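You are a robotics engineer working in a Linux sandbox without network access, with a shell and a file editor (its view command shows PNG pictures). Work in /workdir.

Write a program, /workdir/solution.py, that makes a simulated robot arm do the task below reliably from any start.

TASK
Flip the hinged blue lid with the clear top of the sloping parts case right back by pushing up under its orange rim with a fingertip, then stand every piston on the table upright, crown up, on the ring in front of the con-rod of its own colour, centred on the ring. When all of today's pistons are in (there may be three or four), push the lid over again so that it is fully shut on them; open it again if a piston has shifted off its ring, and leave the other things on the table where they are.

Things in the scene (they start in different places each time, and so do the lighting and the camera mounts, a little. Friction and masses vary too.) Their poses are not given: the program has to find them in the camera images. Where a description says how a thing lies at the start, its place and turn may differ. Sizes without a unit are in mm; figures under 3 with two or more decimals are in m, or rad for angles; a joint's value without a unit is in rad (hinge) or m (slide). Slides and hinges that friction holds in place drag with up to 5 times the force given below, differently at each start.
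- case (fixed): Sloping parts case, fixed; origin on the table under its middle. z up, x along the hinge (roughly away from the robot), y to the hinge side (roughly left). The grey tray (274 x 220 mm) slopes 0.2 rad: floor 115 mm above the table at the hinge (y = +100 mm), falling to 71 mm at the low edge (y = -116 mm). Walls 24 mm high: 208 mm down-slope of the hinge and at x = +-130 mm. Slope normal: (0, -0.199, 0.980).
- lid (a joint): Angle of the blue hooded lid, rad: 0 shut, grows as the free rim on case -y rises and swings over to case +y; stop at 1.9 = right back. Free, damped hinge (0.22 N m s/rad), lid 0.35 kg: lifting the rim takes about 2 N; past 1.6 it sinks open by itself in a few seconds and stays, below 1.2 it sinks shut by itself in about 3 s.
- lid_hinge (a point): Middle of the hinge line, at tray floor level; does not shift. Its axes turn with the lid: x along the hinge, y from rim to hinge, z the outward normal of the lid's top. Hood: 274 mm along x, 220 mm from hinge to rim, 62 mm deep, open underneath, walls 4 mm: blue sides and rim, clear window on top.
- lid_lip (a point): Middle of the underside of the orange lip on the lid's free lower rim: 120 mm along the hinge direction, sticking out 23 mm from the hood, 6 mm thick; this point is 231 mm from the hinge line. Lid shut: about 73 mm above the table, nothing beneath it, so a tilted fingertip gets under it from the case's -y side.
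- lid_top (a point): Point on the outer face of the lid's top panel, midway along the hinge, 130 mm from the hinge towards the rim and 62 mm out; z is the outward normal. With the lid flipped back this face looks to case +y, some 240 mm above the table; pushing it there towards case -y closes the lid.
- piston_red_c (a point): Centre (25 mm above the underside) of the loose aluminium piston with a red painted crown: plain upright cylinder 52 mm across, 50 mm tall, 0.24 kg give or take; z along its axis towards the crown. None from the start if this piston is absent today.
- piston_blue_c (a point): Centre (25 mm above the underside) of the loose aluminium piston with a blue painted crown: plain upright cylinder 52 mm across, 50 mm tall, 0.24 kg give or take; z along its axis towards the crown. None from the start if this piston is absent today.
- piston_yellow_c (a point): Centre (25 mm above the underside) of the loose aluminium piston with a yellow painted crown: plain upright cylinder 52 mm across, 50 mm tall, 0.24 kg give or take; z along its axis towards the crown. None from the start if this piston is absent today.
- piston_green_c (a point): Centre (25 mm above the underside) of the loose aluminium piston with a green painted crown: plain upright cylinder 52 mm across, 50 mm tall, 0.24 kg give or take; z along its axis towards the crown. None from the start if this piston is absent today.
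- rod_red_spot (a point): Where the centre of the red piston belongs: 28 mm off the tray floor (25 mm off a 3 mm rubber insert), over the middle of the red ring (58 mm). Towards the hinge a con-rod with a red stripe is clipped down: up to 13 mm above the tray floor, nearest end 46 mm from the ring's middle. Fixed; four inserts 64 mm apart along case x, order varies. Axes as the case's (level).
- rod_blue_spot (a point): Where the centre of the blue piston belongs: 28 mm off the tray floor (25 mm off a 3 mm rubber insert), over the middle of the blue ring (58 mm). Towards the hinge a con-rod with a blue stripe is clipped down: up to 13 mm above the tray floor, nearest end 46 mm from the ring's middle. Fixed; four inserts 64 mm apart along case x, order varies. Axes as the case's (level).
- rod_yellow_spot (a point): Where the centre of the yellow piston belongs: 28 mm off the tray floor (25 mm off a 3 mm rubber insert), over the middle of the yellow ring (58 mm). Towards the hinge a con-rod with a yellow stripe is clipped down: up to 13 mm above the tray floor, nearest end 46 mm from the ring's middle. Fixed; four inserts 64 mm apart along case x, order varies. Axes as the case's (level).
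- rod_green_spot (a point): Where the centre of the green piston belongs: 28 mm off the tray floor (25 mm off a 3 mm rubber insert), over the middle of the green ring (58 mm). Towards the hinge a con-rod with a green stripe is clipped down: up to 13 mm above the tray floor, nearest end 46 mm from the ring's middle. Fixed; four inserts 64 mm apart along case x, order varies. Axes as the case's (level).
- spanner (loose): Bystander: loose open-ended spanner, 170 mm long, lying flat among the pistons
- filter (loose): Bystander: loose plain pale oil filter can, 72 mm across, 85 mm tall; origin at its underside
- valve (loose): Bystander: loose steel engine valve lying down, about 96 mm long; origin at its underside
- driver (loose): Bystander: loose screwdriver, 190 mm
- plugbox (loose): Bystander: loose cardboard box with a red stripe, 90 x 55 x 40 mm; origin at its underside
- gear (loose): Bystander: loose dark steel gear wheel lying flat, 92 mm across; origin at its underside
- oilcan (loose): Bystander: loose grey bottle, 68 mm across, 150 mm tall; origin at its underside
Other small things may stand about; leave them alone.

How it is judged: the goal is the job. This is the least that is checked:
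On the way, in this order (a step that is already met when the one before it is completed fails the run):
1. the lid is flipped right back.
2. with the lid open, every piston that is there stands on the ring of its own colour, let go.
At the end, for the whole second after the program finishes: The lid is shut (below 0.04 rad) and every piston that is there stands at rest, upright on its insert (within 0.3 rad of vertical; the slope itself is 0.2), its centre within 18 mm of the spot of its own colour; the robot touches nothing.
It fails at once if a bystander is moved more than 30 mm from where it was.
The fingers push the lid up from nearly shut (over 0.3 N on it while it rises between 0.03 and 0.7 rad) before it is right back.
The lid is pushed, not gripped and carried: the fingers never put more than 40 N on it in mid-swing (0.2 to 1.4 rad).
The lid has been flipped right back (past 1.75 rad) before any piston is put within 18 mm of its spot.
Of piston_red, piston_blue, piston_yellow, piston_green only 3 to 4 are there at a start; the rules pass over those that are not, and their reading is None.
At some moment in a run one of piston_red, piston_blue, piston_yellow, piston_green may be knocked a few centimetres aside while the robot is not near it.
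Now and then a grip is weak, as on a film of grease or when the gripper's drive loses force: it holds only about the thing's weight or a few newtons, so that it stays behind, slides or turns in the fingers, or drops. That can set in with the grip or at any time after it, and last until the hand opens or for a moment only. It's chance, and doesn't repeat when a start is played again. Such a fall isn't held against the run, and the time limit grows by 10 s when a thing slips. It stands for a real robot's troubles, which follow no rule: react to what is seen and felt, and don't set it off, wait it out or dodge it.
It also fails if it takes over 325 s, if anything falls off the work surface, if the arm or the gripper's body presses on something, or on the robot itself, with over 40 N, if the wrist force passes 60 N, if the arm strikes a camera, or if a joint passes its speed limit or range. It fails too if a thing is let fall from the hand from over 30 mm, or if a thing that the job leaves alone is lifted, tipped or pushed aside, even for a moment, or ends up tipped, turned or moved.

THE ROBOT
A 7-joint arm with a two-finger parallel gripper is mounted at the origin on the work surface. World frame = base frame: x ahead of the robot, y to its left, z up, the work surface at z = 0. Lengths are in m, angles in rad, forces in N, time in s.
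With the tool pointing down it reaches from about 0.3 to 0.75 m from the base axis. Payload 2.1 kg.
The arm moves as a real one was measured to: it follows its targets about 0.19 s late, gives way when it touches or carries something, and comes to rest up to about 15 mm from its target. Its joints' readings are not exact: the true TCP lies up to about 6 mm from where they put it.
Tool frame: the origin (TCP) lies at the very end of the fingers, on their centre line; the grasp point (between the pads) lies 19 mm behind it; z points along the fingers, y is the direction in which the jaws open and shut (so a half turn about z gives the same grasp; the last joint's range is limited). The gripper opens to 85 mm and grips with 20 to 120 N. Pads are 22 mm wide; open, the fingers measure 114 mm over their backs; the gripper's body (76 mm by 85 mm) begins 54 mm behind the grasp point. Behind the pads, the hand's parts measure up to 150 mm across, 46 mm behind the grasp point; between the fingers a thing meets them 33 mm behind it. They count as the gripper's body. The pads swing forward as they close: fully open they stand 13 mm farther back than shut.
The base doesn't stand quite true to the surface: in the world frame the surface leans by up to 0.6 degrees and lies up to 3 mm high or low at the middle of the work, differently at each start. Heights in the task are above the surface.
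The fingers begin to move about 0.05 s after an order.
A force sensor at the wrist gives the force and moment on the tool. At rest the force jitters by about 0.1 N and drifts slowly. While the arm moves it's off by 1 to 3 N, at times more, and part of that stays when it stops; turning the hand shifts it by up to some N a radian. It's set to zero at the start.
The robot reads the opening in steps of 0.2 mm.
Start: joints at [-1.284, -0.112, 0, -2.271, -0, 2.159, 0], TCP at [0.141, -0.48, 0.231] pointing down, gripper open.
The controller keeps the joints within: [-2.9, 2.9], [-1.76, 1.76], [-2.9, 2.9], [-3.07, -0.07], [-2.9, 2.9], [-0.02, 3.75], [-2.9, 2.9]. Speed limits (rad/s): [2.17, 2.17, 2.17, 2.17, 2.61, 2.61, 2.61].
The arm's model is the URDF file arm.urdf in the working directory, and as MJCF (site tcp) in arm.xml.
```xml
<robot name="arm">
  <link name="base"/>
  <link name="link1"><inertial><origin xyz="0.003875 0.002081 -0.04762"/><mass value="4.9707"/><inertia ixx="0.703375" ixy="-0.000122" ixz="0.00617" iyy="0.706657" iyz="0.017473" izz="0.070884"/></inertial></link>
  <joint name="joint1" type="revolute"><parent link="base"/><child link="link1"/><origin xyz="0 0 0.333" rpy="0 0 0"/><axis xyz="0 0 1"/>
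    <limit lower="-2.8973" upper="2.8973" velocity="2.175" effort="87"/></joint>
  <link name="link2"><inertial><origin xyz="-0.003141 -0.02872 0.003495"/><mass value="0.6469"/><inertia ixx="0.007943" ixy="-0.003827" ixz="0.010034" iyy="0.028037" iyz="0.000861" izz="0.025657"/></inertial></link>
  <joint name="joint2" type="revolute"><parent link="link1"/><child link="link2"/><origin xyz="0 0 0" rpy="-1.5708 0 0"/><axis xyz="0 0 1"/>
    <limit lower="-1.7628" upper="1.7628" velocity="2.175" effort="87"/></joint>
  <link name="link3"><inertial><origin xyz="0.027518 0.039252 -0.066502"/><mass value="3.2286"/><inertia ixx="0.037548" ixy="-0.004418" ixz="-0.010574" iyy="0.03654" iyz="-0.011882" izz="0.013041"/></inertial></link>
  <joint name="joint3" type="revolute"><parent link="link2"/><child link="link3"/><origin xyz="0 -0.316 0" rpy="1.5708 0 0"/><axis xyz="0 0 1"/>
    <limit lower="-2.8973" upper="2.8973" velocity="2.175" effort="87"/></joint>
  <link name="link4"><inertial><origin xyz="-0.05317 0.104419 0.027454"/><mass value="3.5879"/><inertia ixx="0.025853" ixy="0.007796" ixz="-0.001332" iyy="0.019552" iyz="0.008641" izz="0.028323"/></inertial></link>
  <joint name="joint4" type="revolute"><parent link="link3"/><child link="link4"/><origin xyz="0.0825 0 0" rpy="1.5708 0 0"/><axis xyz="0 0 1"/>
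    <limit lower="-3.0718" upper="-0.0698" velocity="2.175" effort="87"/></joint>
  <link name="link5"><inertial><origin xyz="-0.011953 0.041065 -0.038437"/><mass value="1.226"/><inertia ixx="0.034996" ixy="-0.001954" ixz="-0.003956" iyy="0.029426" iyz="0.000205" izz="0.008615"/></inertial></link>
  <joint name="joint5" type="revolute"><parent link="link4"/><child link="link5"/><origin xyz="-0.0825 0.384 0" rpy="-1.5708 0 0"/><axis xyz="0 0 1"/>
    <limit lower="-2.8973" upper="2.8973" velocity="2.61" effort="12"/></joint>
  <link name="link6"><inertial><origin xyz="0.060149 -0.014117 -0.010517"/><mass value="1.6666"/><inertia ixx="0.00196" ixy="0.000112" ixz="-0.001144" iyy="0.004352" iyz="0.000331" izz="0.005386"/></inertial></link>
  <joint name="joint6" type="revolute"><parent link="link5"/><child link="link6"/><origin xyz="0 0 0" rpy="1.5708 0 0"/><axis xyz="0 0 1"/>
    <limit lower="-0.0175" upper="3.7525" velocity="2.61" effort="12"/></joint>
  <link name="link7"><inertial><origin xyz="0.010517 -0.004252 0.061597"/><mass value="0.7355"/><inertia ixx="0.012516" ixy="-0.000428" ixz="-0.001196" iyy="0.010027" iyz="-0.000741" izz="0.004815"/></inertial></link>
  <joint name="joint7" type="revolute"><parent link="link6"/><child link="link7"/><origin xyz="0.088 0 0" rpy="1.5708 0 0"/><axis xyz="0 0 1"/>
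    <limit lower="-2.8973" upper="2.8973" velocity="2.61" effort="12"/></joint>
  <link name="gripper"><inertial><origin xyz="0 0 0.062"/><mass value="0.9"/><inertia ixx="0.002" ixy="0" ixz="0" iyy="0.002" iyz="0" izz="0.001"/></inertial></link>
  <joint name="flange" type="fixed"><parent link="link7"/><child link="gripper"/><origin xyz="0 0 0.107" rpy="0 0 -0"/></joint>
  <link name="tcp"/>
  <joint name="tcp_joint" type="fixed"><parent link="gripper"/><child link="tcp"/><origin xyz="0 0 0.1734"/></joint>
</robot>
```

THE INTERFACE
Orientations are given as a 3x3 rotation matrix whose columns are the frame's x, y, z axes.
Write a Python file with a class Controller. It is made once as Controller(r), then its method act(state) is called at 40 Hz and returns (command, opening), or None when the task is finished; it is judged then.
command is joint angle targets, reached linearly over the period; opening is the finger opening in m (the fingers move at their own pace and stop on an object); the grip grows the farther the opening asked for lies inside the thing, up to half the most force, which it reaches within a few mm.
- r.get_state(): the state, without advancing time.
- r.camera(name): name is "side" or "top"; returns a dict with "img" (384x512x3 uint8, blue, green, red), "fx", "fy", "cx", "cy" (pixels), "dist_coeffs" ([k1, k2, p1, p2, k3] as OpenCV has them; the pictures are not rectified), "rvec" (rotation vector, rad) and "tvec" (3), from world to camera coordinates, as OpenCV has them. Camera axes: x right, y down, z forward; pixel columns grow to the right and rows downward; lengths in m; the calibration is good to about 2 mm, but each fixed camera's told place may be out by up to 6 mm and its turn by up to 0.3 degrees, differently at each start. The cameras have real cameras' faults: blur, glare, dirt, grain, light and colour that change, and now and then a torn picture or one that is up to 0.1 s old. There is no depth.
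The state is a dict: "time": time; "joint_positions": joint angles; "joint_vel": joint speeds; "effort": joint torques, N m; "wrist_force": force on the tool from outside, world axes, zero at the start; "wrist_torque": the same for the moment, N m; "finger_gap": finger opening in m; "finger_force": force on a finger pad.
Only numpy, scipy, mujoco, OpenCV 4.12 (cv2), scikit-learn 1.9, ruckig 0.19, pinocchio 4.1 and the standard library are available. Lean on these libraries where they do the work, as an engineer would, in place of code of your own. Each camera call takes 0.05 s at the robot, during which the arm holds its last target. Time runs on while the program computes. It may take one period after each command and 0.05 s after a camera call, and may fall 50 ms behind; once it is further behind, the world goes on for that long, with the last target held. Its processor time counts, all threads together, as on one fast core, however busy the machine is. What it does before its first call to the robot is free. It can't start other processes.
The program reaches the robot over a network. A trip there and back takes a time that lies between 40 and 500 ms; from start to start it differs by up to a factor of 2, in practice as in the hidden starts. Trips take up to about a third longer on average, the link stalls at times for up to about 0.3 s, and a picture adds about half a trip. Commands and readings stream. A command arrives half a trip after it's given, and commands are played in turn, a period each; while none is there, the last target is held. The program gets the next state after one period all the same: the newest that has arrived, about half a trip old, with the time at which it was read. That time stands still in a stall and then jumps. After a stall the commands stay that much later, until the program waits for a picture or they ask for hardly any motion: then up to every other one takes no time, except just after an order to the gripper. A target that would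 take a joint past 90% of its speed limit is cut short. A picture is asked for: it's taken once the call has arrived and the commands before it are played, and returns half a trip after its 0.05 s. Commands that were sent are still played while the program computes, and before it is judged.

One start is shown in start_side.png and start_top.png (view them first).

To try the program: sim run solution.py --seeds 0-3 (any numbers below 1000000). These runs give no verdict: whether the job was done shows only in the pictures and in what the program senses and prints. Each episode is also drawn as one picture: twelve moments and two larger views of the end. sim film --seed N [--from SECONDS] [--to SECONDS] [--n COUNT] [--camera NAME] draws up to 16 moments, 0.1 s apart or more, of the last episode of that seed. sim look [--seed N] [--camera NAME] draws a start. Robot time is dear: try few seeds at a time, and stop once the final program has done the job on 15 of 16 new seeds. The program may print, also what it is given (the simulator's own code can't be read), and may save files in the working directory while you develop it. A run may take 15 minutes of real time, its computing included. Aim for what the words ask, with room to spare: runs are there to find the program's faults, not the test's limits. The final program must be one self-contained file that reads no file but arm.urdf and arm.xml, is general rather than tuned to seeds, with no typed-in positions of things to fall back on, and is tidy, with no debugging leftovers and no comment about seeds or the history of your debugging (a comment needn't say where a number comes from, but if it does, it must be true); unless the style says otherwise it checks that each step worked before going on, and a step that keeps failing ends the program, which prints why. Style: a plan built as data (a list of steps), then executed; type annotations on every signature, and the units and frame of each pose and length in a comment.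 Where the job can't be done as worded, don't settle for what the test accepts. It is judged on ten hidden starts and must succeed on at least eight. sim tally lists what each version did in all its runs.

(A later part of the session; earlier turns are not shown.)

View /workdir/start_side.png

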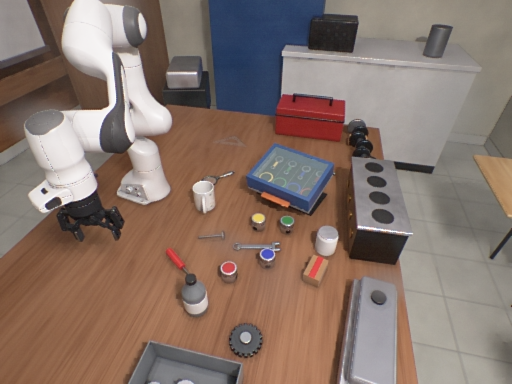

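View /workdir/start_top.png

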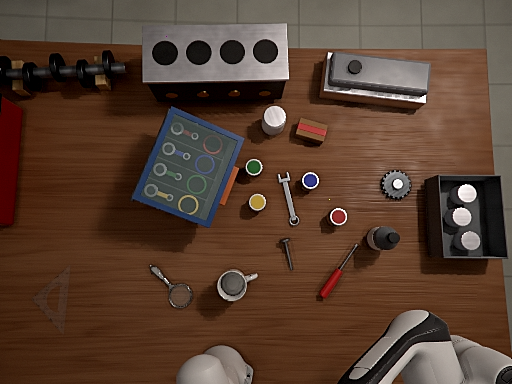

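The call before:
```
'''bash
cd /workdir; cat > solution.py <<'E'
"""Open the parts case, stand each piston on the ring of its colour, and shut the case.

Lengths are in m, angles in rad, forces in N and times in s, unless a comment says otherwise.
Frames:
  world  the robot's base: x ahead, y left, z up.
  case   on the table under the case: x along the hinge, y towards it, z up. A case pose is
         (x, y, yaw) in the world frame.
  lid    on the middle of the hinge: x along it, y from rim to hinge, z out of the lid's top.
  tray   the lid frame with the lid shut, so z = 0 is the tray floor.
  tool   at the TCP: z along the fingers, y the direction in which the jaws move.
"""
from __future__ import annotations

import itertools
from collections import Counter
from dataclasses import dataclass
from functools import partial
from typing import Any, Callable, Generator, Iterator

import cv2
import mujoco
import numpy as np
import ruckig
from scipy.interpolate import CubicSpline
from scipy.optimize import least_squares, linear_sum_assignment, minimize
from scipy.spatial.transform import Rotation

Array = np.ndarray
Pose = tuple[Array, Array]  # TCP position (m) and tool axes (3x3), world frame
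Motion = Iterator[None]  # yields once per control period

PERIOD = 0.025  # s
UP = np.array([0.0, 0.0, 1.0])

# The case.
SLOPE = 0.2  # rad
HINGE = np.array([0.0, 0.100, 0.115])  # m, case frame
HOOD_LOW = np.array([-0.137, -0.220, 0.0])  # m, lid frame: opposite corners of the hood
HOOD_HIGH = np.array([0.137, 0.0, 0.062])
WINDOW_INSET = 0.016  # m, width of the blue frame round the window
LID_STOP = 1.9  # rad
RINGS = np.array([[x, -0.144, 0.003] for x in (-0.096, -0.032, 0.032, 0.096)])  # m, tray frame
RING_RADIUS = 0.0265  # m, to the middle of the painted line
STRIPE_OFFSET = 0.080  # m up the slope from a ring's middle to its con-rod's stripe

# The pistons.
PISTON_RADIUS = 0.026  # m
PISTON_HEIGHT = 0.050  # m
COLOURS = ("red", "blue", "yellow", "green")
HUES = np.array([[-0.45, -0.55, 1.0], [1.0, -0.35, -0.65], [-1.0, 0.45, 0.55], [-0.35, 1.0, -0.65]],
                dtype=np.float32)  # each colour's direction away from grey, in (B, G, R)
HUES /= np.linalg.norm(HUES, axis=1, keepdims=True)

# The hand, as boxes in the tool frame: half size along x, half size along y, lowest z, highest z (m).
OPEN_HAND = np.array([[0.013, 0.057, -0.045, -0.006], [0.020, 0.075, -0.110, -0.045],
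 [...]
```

View /tmp/a.png

```text
0 [0.537 0.164 0.225] [7.2, 4.6] [array([ 0., -0., -0.]), array([-0.4,  0.1,  5.8])] 0.005 3.1 0.8
     {'red': ([107.0, 76.0], [1.0, 1.0]), 'blue': ([120.0, 59.0], [-0.0, 1.0]), 'yellow': ([63.0, 9.0], [-2.0, -0.0]), 'green': ([45.0, 29.0], [-0.0, 0.0])}
1 [0.59  0.123 0.046] [6.7, 5.8] [array([-0.4,  0.1,  1.2]), array([ 0.2, -0.3, -0.8])] 0.0 5.5 0.6
     {'red': ([107.0, 44.0], [1.0, -1.0]), 'blue': ([110.0, 60.0], [-1.0, 2.0]), 'yellow': ([90.0, 55.0], [1.0, -1.0]), 'green': ([46.0, 15.0], [-0.0, -0.0])}
2 [ 0.59   0.149 -0.163] [7.5, 2.8] [array([0.5, 0. , 4. ]), array([ -1.6,  -1. , -11.7])] 0.0 3.4 0.5
     {'red': ([100.0, 13.0], [-1.0, 2.0]), 'blue': ([99.0, 0.0], [11.0, 9.0]), 'green': ([84.0, 21.0], [-2.0, 1.0])}
3 [ 0.601  0.227 -0.235] [7.0, 4.1] [array([ 0.2, -0.2,  0.5]), array([-0.5,  0.4, -3.6])] 0.0 2.1 0.4
     {'red': ([93.0, 17.0], [-1.0, 2.0]), 'blue': ([95.0, 48.0], [-1.0, 0.0]), 'yellow': ([79.0, 29.0], [-0.0, 1.0]), 'green': ([83.0, 17.0], [0.0, -1.0])}
4 [ 0.56   0.13  -0.265] [6.6, 3.8] [array([0.2, 0.1, 1.8]), array([-0.5, -0.1, -5.6])] 0.0 3.7 0.6
     {'red': ([95.0, 65.0], [0.0, 0.0]), 'yellow': ([55.0, 30.0], [-0.0, -1.0]), 'green': ([62.0, 51.0], [-1.0, 0.0])}
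5 [0.557 0.249 0.449] [6.4, 4.3] [array([-0. , -0.1, -1.3]), array([-0.,  0., -1.])] 0.0 3.3 0.4
     {'red': ([102.0, 59.0], [0.0, -1.0]), 'blue': ([113.0, 50.0], [-1.0, 1.0]), 'yellow': ([84.0, 34.0], [-0.0, -0.0]), 'green': ([71.0, 27.0], [0.0, -1.0])}
6 [ 0.572  0.151 -0.207] [6.6, 4.7] [array([-0. , -0.1,  1.6]), array([-0.2, -0.6, -4.8])] 0.0 3.5 0.5
     {'red': ([114.0, 71.0], [0.0, -1.0]), 'blue': ([96.0, 48.0], [-0.0, -0.0]), 'yellow': ([64.0, 11.0], [-0.0, -1.0]), 'green': ([68.0, 46.0], [0.0, 0.0])}
7 [0.583 0.221 0.282] [5.8, 5.5] [array([ 0.1, -0. , -0.6]), array([0.1, 0.5, 1.1])] 0.005 4.1 0.5
     {'red': ([117.0, 36.0], [-1.0, 1.0]), 'blue': ([105.0, 80.0], [-0.0, 0.0]), 'yellow': ([73.0, 33.0], [0.0, 0.0]), 'green': ([81.0, 37.0], [0.0, 0.0])}
8 [ 0.569  0.236 -0.086] [6.1, 3.3] [array([ 0.1, -0.1,  1.1]), array([-0.6, -0.3,  5.4])] 0.0 2.0 0.5
     {'red': ([53.0, 35.0], [0.0, -1.0]), 'blue': ([64.0, 49.0], [-1.0, 1.0]), 'yellow': ([28.0, 39.0], [-0.0, -0.0]), 'green': ([55.0, 9.0], [-0.0, -0.0])}
9 [ 0.591  0.146 -0.263] [4.8, 4.4] [array([0.4, 0.2, 1.2]), array([-0.2, -0.1, -8.4])] 0.0 3.7 0.6
     {'red': ([69.0, 81.0], [-0.0, -0.0]), 'blue': ([67.0, 55.0], [-0.0, -1.0]), 'yellow': ([40.0, 22.0], [-0.0, 1.0]), 'green': ([55.0, 57.0], [-0.0, -0.0])}
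10 [0.564 0.267 0.393] [7.6, 4.2] [array([ 0.2, -0. ,  2.2]), array([-0.6,  0.2, -4. ])] 0.0 3.8 0.5
     {'red': ([113.0, 55.0], [-1.0, -1.0]), 'blue': ([104.0, 61.0], [0.0, -1.0]), 'yellow': ([76.0, 52.0], [-1.0, 1.0]), 'green': ([78.0, 22.0], [0.0, 2.0])}
11 [ 0.52   0.113 -0.198] [4.4, 4.7] [array([ 0.1,  0. , -0.4]), array([-0.5, -0.1,  0.6])] 0.005 4.3 0.5
     {'red': ([63.0, 47.0], [-0.0, 0.0]), 'yellow': ([11.0, 23.0], [-1.0, -0.0]), 'green': ([39.0, 41.0], [-0.0, -0.0])}
12 [ 0.496  0.286 -0.195] [7.8, 4.4] [array([0., 0., 0.]), array([-0.3, -0. ,  4. ])] 0.0 4.5 1.0
     {'red': ([92.0, 45.0], [0.0, -0.0]), 'blue': ([24.0, 75.0], [-0.0, 1.0]), 'yellow': ([66.0, 10.0], [0.0, -2.0])}
13 [ 0.578  0.193 -0.149] [6.8, 2.9] [array([0.3, 0.1, 0.7]), array([ -0.2,  -0.2, -20.3])] 0.0 3.6 0.6
     {'red': ([107.0, 62.0], [-0.0, -1.0]), 'blue': ([73.0, 29.0], [-1.0, -0.0]), 'yellow': ([80.0, 57.0], [-0.0, -1.0]), 'green': ([70.0, 14.0], [-1.0, 1.0])}
14 [ 0.604  0.221 -0.235] [7.0, 5.4] [array([ 0. , -0.1,  0.4]), array([-0.3,  0.3,  2.9])] 0.0 2.3 0.8
     {'red': ([104.0, 38.0], [-0.0, -0.0]), 'blue': ([89.0, 76.0], [0.0, -1.0]), 'yellow': ([65.0, 23.0], [0.0, 0.0]), 'green': ([77.0, 35.0], [-0.0, 1.0])}
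15 [ 0.587  0.246 -0.316] [6.8, 4.3] [array([-0. , -0. ,  0.4]), array([ 0.1, -0.2, -2.2])] 0.0 1.4 0.5
     {'red': ([46.0, 52.0], [-1.0, 1.0]), 'blue': ([115.0, 39.0], [1.0, -0.0]), 'green': ([80.0, 0.0], [10.0, 10.0])}
```

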